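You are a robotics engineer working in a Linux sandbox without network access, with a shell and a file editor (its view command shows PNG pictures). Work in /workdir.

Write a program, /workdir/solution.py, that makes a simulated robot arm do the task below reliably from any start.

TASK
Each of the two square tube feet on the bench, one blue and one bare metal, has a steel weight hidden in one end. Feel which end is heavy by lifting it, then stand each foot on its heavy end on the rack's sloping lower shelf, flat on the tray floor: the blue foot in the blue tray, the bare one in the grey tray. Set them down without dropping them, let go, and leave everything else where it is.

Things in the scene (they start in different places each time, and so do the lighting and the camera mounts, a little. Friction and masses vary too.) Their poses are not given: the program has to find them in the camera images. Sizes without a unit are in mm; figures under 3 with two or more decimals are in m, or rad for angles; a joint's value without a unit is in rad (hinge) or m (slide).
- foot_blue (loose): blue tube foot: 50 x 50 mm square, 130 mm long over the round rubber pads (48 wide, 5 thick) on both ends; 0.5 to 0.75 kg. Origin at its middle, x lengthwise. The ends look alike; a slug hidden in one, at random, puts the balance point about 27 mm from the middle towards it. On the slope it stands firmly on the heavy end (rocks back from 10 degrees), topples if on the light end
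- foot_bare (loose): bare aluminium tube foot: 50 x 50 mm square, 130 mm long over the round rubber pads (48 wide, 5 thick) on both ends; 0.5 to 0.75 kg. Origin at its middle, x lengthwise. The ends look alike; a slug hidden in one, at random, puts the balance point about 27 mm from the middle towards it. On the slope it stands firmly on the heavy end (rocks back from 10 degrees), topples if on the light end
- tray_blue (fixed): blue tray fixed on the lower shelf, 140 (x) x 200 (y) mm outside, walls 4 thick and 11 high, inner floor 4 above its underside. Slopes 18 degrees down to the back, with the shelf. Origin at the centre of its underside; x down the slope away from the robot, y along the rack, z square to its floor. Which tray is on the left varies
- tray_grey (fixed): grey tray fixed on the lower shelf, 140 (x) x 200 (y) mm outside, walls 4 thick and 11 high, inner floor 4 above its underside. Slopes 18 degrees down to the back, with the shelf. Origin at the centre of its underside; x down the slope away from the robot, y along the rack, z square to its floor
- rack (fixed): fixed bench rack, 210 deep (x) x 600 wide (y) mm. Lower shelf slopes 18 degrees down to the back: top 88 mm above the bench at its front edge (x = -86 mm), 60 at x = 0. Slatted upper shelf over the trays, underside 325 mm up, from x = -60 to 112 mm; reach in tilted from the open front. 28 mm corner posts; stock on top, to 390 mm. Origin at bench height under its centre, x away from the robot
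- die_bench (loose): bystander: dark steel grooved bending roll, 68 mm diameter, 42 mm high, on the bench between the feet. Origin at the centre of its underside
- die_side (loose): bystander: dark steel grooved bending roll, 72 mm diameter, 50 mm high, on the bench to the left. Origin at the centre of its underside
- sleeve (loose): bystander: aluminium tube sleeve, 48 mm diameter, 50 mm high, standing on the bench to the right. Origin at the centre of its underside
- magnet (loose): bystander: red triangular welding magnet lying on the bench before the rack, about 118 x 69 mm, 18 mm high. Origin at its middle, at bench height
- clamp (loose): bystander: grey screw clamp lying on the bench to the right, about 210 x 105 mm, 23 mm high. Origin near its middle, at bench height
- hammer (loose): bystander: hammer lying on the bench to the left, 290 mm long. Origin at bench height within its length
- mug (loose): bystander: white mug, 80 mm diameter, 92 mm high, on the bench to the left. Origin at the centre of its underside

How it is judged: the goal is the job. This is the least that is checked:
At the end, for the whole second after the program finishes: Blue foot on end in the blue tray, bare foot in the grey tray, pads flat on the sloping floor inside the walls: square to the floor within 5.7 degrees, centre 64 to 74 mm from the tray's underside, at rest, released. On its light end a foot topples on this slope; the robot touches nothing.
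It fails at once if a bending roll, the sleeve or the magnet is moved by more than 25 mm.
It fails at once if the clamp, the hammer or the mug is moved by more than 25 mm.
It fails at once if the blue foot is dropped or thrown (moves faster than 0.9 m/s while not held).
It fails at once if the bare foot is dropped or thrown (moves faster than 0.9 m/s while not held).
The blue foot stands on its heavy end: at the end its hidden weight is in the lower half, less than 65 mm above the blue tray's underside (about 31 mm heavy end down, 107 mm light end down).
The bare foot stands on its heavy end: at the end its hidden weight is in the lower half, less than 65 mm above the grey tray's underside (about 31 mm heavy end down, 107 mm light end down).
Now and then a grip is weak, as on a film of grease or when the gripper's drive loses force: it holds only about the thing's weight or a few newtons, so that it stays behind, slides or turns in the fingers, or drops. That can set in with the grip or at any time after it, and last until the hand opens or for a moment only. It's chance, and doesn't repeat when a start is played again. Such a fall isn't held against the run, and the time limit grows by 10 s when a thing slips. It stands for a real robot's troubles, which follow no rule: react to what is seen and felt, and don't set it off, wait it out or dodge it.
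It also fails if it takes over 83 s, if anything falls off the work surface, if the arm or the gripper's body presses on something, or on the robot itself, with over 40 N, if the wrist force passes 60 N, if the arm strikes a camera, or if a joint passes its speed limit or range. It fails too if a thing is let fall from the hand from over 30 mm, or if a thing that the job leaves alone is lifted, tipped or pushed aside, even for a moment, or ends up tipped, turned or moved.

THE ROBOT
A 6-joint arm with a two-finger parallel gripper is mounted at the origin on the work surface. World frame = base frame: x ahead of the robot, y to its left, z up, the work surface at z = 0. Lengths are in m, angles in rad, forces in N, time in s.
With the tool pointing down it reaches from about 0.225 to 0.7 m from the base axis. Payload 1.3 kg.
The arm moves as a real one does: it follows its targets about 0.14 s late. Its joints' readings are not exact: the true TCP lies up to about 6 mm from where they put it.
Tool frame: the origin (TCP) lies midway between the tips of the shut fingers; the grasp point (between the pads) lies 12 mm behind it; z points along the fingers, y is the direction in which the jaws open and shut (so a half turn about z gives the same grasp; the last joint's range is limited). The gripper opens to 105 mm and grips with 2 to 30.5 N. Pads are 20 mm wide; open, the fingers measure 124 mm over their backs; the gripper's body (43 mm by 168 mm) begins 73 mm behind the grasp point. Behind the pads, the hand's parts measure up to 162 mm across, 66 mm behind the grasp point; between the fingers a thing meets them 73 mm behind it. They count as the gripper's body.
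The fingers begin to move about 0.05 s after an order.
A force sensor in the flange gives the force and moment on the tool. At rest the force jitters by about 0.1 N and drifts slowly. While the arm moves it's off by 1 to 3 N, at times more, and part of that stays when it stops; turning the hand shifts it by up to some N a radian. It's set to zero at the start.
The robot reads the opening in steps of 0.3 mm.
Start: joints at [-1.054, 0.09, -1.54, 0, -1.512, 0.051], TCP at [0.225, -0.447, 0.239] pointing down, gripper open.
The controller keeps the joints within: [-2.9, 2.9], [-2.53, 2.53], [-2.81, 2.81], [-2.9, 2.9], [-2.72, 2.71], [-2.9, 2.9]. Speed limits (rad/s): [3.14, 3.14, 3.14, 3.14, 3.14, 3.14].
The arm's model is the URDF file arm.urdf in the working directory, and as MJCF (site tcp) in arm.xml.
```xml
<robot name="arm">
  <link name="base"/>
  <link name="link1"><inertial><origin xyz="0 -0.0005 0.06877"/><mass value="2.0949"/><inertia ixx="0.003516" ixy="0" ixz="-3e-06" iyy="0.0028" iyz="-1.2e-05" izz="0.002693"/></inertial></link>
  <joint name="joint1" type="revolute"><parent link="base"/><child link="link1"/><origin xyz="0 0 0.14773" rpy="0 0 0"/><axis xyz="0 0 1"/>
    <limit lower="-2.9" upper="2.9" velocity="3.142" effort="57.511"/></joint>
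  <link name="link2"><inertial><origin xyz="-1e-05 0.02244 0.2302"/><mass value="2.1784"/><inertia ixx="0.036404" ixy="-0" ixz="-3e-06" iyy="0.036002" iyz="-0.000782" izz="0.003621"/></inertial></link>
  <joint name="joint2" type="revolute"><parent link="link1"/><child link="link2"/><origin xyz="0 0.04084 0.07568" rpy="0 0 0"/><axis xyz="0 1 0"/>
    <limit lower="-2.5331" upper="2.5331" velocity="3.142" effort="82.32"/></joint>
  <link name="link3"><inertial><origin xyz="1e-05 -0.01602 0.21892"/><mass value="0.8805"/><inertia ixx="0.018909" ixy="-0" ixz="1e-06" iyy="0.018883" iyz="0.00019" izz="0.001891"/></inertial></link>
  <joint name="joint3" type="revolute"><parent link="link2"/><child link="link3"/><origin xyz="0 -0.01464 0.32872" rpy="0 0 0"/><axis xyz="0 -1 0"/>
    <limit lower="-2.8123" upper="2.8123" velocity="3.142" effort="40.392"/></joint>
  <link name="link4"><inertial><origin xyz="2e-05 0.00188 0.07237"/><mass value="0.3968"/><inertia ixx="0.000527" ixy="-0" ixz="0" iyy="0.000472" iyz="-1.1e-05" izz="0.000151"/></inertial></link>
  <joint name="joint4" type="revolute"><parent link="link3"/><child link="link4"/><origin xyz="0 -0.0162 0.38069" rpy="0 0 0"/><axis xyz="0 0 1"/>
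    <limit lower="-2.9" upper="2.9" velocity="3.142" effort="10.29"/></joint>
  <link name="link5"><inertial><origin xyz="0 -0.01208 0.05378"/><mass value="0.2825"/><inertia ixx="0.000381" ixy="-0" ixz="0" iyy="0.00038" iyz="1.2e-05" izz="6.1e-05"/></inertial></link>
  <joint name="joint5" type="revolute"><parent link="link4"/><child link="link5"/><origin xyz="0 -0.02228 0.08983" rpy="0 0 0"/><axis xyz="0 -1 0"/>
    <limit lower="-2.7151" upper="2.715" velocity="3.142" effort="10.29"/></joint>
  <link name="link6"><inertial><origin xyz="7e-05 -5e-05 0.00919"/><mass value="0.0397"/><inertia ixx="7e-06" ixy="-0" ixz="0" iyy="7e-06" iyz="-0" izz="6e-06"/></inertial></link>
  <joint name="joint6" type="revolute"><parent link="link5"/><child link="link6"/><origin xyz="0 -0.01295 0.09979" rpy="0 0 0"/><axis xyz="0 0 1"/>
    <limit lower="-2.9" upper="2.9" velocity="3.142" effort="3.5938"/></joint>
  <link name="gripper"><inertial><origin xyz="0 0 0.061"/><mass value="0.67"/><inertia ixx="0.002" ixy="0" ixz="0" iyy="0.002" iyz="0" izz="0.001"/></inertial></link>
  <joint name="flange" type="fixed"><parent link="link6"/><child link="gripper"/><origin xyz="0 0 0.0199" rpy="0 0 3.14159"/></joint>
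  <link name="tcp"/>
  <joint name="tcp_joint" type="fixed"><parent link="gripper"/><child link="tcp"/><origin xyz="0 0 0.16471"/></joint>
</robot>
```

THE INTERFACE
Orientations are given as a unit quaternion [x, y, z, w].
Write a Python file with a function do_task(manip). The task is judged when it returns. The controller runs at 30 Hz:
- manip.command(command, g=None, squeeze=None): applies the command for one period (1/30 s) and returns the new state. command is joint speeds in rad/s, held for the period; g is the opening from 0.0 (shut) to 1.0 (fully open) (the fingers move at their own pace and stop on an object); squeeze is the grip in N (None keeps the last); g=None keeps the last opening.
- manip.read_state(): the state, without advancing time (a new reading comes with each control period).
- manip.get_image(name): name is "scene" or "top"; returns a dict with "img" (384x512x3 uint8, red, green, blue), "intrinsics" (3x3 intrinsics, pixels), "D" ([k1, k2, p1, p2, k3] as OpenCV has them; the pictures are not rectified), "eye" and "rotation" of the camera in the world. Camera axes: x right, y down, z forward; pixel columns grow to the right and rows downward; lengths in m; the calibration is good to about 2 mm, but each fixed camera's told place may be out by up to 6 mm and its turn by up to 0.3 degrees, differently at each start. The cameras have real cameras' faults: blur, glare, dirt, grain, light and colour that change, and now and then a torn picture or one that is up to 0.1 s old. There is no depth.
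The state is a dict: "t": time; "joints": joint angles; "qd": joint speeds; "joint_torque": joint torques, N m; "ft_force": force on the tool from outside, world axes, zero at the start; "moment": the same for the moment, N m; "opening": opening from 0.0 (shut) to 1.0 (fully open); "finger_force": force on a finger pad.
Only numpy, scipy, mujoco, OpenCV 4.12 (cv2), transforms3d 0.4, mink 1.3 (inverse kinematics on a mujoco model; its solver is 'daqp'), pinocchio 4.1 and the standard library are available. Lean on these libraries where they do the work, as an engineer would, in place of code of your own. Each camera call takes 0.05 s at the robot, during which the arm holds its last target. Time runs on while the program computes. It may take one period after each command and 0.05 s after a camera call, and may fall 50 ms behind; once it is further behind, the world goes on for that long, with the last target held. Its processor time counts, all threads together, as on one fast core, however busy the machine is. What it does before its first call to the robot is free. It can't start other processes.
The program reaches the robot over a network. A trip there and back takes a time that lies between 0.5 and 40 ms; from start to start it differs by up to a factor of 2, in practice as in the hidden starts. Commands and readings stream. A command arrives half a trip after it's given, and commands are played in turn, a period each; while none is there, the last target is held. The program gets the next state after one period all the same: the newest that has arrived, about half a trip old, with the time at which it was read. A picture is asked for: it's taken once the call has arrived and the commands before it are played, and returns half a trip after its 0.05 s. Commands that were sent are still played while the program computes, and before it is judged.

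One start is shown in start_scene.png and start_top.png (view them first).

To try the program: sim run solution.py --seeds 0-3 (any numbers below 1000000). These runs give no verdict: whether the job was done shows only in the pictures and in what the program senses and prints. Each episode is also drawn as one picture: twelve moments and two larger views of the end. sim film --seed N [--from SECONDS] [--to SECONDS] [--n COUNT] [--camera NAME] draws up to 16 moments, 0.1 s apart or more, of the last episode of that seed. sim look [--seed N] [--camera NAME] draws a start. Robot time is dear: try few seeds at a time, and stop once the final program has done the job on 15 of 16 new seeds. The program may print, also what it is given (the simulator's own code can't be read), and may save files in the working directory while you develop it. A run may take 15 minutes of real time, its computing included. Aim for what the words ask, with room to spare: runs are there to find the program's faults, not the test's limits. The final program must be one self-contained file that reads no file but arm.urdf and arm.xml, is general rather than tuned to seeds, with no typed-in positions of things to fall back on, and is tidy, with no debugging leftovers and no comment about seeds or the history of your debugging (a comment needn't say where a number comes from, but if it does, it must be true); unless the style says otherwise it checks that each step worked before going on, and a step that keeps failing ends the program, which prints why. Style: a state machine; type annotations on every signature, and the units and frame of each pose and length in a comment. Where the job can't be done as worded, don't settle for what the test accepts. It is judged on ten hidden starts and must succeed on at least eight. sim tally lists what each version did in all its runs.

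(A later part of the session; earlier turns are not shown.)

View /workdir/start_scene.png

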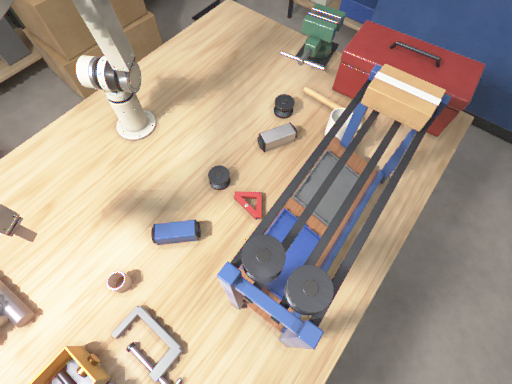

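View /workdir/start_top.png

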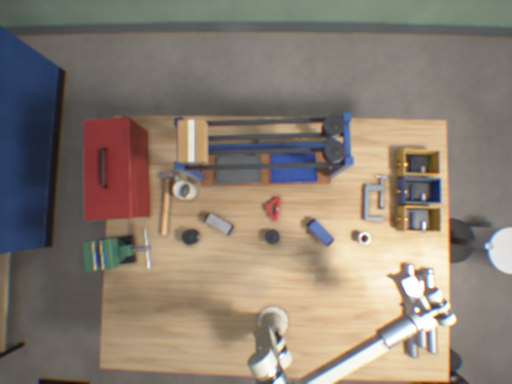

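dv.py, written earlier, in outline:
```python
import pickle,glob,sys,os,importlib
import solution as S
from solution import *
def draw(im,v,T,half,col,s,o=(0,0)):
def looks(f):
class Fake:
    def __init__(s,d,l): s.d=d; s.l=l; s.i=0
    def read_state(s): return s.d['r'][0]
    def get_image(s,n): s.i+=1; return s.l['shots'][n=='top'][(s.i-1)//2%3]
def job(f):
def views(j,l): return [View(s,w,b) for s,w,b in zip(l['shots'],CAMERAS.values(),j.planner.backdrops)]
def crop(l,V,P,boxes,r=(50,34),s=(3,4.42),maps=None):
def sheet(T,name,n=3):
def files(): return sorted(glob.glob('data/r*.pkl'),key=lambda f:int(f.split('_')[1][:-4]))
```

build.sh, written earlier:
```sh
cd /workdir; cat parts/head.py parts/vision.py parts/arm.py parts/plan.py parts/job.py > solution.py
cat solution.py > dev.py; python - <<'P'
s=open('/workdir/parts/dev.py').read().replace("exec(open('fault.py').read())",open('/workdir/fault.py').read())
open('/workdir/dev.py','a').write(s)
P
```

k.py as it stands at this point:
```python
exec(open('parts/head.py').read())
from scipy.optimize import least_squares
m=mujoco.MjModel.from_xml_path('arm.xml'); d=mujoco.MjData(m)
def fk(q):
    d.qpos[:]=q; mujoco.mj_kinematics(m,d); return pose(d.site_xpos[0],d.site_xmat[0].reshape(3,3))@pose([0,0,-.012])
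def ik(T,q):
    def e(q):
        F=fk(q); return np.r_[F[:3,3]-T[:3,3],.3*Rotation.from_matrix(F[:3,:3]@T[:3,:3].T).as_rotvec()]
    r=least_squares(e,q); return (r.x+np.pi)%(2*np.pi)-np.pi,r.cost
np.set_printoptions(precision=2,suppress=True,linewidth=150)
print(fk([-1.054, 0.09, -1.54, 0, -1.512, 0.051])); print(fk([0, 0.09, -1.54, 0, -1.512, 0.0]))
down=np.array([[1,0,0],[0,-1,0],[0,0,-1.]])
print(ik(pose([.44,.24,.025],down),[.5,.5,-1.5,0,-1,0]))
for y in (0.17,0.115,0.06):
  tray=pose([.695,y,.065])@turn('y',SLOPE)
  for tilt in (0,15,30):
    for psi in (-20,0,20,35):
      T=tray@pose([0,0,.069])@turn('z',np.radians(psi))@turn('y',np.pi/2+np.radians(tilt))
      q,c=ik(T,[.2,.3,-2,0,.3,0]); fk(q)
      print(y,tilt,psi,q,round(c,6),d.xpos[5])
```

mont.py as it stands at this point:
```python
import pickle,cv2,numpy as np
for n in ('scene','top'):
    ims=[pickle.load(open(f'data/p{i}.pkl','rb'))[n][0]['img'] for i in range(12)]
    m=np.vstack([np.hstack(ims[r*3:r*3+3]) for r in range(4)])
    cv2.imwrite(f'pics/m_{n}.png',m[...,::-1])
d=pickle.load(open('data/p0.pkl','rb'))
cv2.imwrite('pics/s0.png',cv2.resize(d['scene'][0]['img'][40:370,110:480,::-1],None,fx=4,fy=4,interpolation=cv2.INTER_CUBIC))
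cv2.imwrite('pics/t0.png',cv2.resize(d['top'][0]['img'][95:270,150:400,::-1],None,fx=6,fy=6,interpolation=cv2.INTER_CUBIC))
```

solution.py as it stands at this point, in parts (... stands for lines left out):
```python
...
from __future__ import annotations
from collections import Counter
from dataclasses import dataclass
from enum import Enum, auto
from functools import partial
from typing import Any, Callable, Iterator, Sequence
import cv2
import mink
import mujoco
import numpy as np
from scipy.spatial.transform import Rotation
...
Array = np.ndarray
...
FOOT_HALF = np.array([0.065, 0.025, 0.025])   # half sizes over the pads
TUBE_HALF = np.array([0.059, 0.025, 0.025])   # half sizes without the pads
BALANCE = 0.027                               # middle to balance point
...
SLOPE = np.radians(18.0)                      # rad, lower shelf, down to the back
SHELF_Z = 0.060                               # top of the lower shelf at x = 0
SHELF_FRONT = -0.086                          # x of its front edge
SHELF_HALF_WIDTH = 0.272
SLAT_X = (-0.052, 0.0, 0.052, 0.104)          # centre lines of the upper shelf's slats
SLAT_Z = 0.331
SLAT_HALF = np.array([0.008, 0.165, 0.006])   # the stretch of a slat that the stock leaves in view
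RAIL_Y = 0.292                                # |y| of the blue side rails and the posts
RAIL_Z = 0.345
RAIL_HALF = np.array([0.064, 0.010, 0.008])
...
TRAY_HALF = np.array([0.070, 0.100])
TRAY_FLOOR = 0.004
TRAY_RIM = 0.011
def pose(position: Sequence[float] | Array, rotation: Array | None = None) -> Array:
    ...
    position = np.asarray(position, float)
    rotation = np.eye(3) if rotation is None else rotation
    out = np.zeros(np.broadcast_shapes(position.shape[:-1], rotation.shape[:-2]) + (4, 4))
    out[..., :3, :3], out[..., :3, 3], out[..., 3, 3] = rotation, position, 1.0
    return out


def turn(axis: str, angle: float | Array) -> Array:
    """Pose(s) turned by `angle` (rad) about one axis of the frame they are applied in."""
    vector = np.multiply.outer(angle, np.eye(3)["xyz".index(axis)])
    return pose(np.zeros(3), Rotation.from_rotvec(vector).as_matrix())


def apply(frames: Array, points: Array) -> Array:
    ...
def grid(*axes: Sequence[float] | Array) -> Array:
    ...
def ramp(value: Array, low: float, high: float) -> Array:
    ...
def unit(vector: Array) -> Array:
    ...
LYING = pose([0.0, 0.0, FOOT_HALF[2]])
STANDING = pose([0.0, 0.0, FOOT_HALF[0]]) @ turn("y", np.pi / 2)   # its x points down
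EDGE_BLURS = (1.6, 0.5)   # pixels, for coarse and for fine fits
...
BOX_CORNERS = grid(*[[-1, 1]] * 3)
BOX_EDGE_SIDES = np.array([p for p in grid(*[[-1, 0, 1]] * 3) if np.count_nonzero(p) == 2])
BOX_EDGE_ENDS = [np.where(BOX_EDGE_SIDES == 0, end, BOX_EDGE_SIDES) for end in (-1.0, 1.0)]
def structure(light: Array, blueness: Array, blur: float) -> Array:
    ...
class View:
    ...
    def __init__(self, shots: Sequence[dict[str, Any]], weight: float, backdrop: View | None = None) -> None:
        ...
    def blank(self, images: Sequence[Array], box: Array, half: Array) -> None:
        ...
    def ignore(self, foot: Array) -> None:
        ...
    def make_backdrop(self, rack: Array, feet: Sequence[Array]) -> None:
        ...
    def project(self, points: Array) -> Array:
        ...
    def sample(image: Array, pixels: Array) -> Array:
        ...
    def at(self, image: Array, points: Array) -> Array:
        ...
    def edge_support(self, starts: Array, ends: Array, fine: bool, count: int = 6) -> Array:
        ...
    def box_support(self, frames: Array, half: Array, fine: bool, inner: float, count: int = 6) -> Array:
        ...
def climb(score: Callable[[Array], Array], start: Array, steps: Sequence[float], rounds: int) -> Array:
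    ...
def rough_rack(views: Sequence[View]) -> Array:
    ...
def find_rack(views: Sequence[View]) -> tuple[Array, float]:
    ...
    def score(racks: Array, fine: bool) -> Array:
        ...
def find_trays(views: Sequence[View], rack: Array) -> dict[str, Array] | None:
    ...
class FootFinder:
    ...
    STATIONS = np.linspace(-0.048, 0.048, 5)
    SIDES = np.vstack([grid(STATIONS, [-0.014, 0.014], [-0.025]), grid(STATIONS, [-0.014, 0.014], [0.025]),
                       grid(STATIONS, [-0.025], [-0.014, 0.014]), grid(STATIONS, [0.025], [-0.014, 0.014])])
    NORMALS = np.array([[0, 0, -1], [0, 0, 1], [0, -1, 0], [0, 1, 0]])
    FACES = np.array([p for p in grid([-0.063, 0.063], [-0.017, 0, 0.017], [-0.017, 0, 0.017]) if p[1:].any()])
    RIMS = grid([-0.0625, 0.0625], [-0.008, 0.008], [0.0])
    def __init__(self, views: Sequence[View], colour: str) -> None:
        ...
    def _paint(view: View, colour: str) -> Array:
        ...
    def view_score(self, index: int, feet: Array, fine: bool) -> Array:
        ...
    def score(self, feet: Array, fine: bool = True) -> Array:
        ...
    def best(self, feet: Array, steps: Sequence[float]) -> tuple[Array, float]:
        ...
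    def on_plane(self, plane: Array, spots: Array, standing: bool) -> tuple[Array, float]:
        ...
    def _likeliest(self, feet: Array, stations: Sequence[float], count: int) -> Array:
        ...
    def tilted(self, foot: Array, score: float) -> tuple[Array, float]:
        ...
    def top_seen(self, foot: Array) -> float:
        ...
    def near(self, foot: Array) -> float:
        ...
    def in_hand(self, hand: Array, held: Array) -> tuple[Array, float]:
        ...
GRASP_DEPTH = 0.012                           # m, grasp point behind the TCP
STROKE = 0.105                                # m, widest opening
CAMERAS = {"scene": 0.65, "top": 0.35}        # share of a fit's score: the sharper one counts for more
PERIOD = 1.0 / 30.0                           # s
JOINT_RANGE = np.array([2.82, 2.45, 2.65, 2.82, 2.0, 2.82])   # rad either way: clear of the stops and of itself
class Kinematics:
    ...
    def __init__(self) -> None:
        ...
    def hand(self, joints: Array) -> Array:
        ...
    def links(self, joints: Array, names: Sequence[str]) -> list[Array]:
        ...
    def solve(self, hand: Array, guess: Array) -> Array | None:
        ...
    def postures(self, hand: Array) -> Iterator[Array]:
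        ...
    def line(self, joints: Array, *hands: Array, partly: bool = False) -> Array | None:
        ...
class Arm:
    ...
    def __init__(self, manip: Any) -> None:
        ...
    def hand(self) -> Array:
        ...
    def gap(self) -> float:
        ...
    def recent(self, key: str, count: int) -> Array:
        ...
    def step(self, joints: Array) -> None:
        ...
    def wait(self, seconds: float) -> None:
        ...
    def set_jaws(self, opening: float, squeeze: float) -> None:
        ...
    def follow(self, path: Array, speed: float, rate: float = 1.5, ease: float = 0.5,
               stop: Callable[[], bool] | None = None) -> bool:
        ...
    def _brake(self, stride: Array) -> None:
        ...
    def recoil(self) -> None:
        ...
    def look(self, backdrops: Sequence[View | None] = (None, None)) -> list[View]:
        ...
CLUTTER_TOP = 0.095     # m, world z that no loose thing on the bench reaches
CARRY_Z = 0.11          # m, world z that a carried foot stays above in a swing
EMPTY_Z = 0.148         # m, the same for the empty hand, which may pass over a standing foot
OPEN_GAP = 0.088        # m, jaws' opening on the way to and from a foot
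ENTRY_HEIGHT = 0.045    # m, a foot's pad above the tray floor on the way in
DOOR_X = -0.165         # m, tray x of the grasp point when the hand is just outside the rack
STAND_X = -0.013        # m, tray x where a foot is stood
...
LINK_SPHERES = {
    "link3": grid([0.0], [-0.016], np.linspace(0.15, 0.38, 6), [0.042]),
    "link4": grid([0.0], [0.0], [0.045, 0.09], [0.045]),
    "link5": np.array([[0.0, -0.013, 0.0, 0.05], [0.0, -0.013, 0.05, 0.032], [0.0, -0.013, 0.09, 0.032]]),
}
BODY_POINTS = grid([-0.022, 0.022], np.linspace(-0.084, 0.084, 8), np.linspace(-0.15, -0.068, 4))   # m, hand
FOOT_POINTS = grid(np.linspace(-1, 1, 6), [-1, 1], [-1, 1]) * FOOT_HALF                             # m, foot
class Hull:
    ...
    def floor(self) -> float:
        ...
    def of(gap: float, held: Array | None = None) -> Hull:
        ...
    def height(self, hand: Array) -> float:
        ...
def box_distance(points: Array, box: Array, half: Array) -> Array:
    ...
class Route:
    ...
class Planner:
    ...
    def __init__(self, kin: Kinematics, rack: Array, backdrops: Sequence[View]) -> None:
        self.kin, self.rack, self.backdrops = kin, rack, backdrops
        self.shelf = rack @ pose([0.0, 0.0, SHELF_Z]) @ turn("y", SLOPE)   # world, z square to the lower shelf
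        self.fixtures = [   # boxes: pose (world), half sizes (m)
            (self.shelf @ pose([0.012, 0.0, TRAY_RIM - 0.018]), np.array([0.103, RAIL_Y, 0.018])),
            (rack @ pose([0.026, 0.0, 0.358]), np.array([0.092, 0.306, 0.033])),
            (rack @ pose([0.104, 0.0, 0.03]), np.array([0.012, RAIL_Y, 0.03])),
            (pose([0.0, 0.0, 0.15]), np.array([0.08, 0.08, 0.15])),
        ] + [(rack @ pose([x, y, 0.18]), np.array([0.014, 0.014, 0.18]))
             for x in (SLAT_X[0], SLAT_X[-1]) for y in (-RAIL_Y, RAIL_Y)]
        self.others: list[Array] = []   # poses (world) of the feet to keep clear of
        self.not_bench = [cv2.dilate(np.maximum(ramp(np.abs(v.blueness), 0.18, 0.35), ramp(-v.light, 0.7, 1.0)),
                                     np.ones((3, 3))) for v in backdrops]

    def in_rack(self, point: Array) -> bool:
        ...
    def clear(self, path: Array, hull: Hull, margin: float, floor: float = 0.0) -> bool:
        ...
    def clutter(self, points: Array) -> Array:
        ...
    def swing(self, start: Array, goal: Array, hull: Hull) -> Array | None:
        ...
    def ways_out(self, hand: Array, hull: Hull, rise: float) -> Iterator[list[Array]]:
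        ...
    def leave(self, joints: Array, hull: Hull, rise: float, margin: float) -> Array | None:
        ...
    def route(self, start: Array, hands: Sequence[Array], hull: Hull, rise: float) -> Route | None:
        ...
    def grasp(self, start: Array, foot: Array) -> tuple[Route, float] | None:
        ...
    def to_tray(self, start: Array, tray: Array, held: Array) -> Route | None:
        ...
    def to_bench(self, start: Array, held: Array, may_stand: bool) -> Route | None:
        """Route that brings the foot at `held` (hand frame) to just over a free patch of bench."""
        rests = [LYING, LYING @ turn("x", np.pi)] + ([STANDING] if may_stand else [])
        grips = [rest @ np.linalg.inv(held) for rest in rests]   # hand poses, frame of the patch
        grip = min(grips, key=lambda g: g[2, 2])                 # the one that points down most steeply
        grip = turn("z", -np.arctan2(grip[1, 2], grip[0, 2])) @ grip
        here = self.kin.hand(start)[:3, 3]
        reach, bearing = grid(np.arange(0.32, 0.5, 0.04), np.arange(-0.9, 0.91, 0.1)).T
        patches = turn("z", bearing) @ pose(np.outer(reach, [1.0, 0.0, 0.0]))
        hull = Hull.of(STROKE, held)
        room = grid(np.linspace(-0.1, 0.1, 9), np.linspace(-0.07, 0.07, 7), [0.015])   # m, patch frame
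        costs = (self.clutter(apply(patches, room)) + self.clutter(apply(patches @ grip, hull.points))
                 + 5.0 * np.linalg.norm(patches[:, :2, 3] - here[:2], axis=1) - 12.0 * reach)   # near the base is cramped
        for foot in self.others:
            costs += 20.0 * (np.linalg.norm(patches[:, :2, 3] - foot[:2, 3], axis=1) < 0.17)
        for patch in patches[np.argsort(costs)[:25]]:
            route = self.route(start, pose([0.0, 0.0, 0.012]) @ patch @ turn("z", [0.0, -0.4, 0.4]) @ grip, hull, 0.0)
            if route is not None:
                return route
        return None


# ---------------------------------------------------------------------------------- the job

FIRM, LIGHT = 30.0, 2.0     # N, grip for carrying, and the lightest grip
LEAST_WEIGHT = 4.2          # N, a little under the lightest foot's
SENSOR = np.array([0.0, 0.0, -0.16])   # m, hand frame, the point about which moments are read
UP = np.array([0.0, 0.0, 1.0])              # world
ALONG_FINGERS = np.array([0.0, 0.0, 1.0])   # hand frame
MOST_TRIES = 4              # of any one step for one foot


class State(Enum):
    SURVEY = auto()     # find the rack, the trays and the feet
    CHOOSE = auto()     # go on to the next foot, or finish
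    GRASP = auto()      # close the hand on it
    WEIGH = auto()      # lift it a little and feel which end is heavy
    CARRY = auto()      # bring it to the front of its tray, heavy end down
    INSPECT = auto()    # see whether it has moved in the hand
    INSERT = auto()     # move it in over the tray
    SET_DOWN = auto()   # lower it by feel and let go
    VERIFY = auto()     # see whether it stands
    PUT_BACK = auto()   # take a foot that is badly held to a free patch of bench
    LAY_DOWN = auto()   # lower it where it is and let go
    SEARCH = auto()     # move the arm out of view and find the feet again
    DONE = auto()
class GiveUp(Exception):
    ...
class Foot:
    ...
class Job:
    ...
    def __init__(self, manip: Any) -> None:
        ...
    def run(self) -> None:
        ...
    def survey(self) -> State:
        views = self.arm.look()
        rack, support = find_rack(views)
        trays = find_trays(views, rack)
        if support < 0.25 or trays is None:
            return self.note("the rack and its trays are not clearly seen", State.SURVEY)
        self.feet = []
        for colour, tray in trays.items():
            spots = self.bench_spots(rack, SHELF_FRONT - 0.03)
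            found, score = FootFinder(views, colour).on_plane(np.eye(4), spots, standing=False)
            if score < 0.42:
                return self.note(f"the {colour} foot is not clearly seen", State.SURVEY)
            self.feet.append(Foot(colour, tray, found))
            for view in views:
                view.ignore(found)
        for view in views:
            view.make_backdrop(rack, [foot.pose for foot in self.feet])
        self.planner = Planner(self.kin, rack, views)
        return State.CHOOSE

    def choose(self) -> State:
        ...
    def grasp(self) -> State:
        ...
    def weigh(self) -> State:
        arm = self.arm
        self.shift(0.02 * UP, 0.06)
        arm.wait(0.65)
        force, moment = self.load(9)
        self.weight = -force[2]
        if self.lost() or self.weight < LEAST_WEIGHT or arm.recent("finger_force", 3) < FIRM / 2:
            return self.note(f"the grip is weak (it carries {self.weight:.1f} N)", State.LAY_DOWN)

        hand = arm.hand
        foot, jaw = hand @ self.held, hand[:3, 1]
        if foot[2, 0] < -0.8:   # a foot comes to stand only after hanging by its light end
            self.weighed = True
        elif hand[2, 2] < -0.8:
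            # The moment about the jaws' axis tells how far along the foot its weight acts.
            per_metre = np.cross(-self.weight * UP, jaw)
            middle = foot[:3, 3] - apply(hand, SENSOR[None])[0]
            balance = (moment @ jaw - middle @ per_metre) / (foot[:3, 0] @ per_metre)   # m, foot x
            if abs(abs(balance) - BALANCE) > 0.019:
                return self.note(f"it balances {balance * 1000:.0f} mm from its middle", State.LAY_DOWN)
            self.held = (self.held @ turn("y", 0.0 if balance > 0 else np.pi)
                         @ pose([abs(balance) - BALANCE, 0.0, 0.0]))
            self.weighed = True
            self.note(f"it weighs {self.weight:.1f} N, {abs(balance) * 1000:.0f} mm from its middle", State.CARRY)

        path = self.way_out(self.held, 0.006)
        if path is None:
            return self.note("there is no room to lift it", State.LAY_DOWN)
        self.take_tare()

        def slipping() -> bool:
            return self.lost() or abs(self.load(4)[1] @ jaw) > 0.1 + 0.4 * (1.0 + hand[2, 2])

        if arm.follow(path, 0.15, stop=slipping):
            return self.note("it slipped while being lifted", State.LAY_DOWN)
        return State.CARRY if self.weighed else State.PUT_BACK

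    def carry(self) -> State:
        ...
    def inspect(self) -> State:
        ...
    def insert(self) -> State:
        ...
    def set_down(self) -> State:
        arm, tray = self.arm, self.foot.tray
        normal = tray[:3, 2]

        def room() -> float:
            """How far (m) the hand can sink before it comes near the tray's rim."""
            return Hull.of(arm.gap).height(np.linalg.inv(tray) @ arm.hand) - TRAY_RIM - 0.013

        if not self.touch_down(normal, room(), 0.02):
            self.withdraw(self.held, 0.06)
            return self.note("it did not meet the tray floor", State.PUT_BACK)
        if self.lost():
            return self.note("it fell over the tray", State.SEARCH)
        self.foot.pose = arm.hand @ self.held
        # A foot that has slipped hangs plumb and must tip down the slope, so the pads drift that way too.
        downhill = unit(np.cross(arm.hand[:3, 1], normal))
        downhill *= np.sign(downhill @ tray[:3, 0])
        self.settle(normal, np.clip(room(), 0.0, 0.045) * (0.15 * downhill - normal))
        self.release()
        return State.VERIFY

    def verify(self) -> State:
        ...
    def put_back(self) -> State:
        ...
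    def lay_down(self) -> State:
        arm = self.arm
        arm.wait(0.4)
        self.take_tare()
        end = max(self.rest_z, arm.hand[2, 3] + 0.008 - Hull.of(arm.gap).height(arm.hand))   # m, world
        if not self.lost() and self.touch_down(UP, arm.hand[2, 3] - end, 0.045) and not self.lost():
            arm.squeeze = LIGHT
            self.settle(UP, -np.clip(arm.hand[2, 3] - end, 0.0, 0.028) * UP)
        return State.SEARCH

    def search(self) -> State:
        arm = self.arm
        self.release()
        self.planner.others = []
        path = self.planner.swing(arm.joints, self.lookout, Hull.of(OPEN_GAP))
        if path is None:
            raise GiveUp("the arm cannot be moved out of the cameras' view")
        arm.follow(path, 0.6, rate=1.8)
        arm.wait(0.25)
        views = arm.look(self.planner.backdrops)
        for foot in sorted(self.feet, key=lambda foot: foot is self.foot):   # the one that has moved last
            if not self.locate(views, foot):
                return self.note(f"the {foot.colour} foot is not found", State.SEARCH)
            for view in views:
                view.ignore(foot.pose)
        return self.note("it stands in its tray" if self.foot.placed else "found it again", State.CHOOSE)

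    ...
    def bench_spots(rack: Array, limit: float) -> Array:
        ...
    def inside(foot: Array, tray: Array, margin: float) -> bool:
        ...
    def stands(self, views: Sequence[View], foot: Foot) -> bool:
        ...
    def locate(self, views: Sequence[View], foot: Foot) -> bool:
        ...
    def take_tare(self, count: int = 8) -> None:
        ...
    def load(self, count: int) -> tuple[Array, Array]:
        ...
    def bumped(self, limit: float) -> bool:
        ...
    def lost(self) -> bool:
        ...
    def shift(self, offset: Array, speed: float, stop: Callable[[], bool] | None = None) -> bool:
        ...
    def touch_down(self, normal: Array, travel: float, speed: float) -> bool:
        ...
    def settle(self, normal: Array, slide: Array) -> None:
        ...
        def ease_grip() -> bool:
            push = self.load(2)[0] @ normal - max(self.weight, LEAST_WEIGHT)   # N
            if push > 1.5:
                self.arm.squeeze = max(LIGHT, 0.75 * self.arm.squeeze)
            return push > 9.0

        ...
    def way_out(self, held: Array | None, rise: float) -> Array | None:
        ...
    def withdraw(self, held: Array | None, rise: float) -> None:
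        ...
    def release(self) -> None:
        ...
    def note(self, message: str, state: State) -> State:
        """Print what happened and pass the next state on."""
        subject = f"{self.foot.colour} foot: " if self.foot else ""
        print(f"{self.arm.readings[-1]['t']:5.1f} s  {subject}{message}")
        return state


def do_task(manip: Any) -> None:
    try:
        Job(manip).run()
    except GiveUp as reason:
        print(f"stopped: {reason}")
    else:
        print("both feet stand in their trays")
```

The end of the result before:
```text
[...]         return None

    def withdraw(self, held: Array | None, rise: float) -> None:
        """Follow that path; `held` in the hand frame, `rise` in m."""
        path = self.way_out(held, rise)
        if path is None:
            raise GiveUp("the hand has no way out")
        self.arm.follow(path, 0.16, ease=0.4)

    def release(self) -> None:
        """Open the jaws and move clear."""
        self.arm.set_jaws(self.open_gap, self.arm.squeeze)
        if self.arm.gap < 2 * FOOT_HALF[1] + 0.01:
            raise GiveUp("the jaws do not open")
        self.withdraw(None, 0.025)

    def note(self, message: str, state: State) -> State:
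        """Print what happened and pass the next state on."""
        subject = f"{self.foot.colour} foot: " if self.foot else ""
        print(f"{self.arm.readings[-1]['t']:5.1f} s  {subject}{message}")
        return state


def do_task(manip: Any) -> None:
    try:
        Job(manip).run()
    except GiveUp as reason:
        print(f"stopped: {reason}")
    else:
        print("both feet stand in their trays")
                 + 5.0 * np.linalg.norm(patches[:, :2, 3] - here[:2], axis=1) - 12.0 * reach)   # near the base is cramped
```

```bash
cd /workdir; python - <<'E'
def rep(a,b):
    global s
    assert s.count(a)==1,(a,s.count(a))
    s=s.replace(a,b)
s=open('parts/job.py').read()
a=s.index('FIRM, LIGHT'); b=s.index('class State')
s=s[:a]+'''FIRM, LIGHT = 30.0, 2.0                       # N, grip for carrying, and the lightest grip
LEAST_WEIGHT = 4.0                            # N, safely under the lightest foot's
SENSOR = np.array([0.0, 0.0, -0.16])          # m, hand frame, about where moments are read
UP = np.array([0.0, 0.0, 1.0])                # world
ALONG_FINGERS = np.array([0.0, 0.0, 1.0])     # hand frame
MOST_TRIES = 4                                # of any one step for one foot


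'''+s[b:]
rep('''normal))
        self.release()
''','''normal))
        if not self.lost() and self.load(5)[0] @ normal < 0.5 * self.weight:
            arm.squeeze = FIRM
            return self.note("the tray does not carry it yet", State.SET_DOWN)
        self.release()
''')
rep('''        if not self.lost() and self.touch_down(UP, arm.hand[2, 3] - end, 0.045) and not self.lost():
            arm.squeeze = LIGHT
            self.settle(UP, -np.clip(arm.hand[2, 3] - end, 0.0, 0.028) * UP)
        return State.SEARCH
''','''        while not self.lost() and self.touch_down(UP, arm.hand[2, 3] - end, 0.045):
            arm.wait(0.25)
            if self.load(3)[0][2] > 3.0:   # a landing, not a jolt of the sensor
                arm.squeeze = LIGHT
                arm.wait(0.2)
                self.settle(UP, -np.clip(arm.hand[2, 3] - end, 0.0, 0.028) * UP)
                break
        return State.SEARCH
''')
rep("            return push > 9.0\n","            return push > (9.0 if self.arm.recent(\"finger_force\", 4) < 2 * LIGHT else 20.0)   # jammed\n")
rep("self.planner.others = []","self.planner.others = [foot.pose for foot in self.feet if foot.placed]")
rep('''            self.note(f"it weighs {self.weight:.1f} N, {abs(balance) * 1000:.0f} mm from its middle", State.CARRY)''','''            self.say(f"it weighs {self.weight:.1f} N and balances {abs(balance) * 1000:.0f} mm from its middle")''')
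rep('''f"it balances {balance * 1000:.0f} mm from its middle", State.LAY_DOWN''','''f"a balance point {balance * 1000:.0f} mm out cannot be right", State.LAY_DOWN''')
a=s.index('    def note('); b=s.index('def do_task')
s=s[:a]+'''    # ------------------------------------------------------------------------------ reporting

    def say(self, message: str) -> None:
        subject = f"{self.foot.colour} foot: " if self.foot else ""
        print(f"{self.arm.readings[-1]['t']:5.1f} s  {subject}{message}")

    def note(self, message: str, state: State) -> State:
        """Say what happened and pass the next state on."""
        self.say(message)
        return state


'''+s[b:]
rep("            if score < 0.42:","            if score < 0.38:")
rep("# the one that has moved last","# the one that slipped comes last")
open('parts/job.py','w').write(s)
s=open('parts/plan.py').read()
rep("axis=1) - 12.0 * reach)   # near the base is cramped","axis=1)\n                 - 12.0 * reach)   # near the base the arm is cramped")
rep("        self.fixtures = [   # boxes: pose (world), half sizes (m)\n","        # Boxes as pose (world) and half sizes (m): lower shelf, upper shelf, back rail, robot base, posts.\n        self.fixtures = [\n")
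open('parts/plan.py','w').write(s)
s=open('parts/head.py').read()
rep("angle: float | Array) -> Array","angle: float | Sequence[float] | Array) -> Array")
open('parts/head.py','w').write(s)
E
echo > fault.py; sh build.sh; awk 'length>120' solution.py
cat > d10.py <<'E'
from dv import *
sets=[]
for i in range(12):
    d=pickle.load(open(f'data/p{i}.pkl','rb')); sets.append([d['scene'][:3],d['top'][:3]])
for sh in sets:
    V=[View(s,w) for s,w in zip(sh,CAMERAS.values())]; rack,sup=find_rack(V); sp=Job.bench_spots(rack,SHELF_FRONT-.03); o=[]
    for c in ('blue','bare'):
        F,s=FootFinder(V,c).on_plane(np.eye(4),sp,False)
        for v in V: v.ignore(F)
        o+=[s]
    print('rack %.2f'%sup,np.round(o,2),'best rival',[round(FootFinder(V,c).on_plane(np.eye(4),sp,False)[1],2) for c in ('blue','bare')])
E
OPENBLAS_NUM_THREADS=1 python d10.py
```

```bash
cd /workdir; sim run solution.py --seeds 100-103
```

```text
rack 0.42 [0.75 0.68] best rival [0.26, 0.44]
rack 0.44 [0.67 0.65] best rival [0.35, 0.42]
rack 0.47 [0.65 0.64] best rival [0.3, 0.41]
rack 0.45 [0.7  0.62] best rival [0.33, 0.39]
rack 0.37 [0.63 0.61] best rival [0.29, 0.41]
rack 0.47 [0.68 0.64] best rival [0.34, 0.4]
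rack 0.47 [0.68 0.58] best rival [0.34, 0.44]
rack 0.47 [0.63 0.69] best rival [0.31, 0.39]
rack 0.49 [0.7  0.69] best rival [0.28, 0.39]
rack 0.43 [0.71 0.54] best rival [0.28, 0.41]
rack 0.45 [0.7  0.62] best rival [0.4, 0.41]
rack 0.45 [0.55 0.53] best rival [0.29, 0.32]
```

```text
seed 100: ran (38.73 s, 0.76 s of it while the program computed)
  peaks (forces smoothed over 0.04 s; joint_speed as a share of its limit): {'wrist_N': 8.63, 'joint_speed': 0.5}
  printed:
      7.0 s  blue foot: it weighs 6.3 N and balances 26 mm from its middle
     18.4 s  blue foot: it stands in its tray
     25.4 s  bare foot: it weighs 6.8 N and balances 27 mm from its middle
     36.8 s  bare foot: it stands in its tray
    both feet stand in their trays
seed 101: ran (37.93 s, 0.53 s of it while the program computed)
  peaks (forces smoothed over 0.04 s; joint_speed as a share of its limit): {'wrist_N': 7.66, 'joint_speed': 0.5}
  printed:
      6.7 s  bare foot: it weighs 7.0 N and balances 24 mm from its middle
     17.9 s  bare foot: it stands in its tray
     24.8 s  blue foot: it weighs 7.1 N and balances 22 mm from its middle
     36.1 s  blue foot: it stands in its tray
    both feet stand in their trays
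seed 102: ran (38.71 s, 1.02 s of it while the program computed)
  peaks (forces smoothed over 0.04 s; joint_speed as a share of its limit): {'wrist_N': 7.25, 'joint_speed': 0.5}
  printed:
      7.2 s  blue foot: it weighs 7.1 N and balances 28 mm from its middle
     18.6 s  blue foot: it stands in its tray
     25.6 s  bare foot: it weighs 6.5 N and balances 23 mm from its middle
     36.8 s  bare foot: it stands in its tray
    both feet stand in their trays
seed 103: ran (39.0 s, 0.46 s of it while the program computed)
  peaks (forces smoothed over 0.04 s; joint_speed as a share of its limit): {'wrist_N': 7.49, 'joint_speed': 0.5}
  printed:
      6.7 s  blue foot: it weighs 6.1 N and balances 22 mm from its middle
     18.1 s  blue foot: it stands in its tray
     25.1 s  bare foot: it weighs 6.7 N and balances 31 mm from its middle
     37.1 s  bare foot: it stands in its tray
    both feet stand in their trays
seed 100 drawn, picture: /workdir/pics/film_39_100.png
seed 101 drawn, picture: /workdir/pics/film_39_101.png
seed 102 drawn, picture: /workdir/pics/film_39_102.png
seed 103 drawn, picture: /workdir/pics/film_39_103.png
4 run
```

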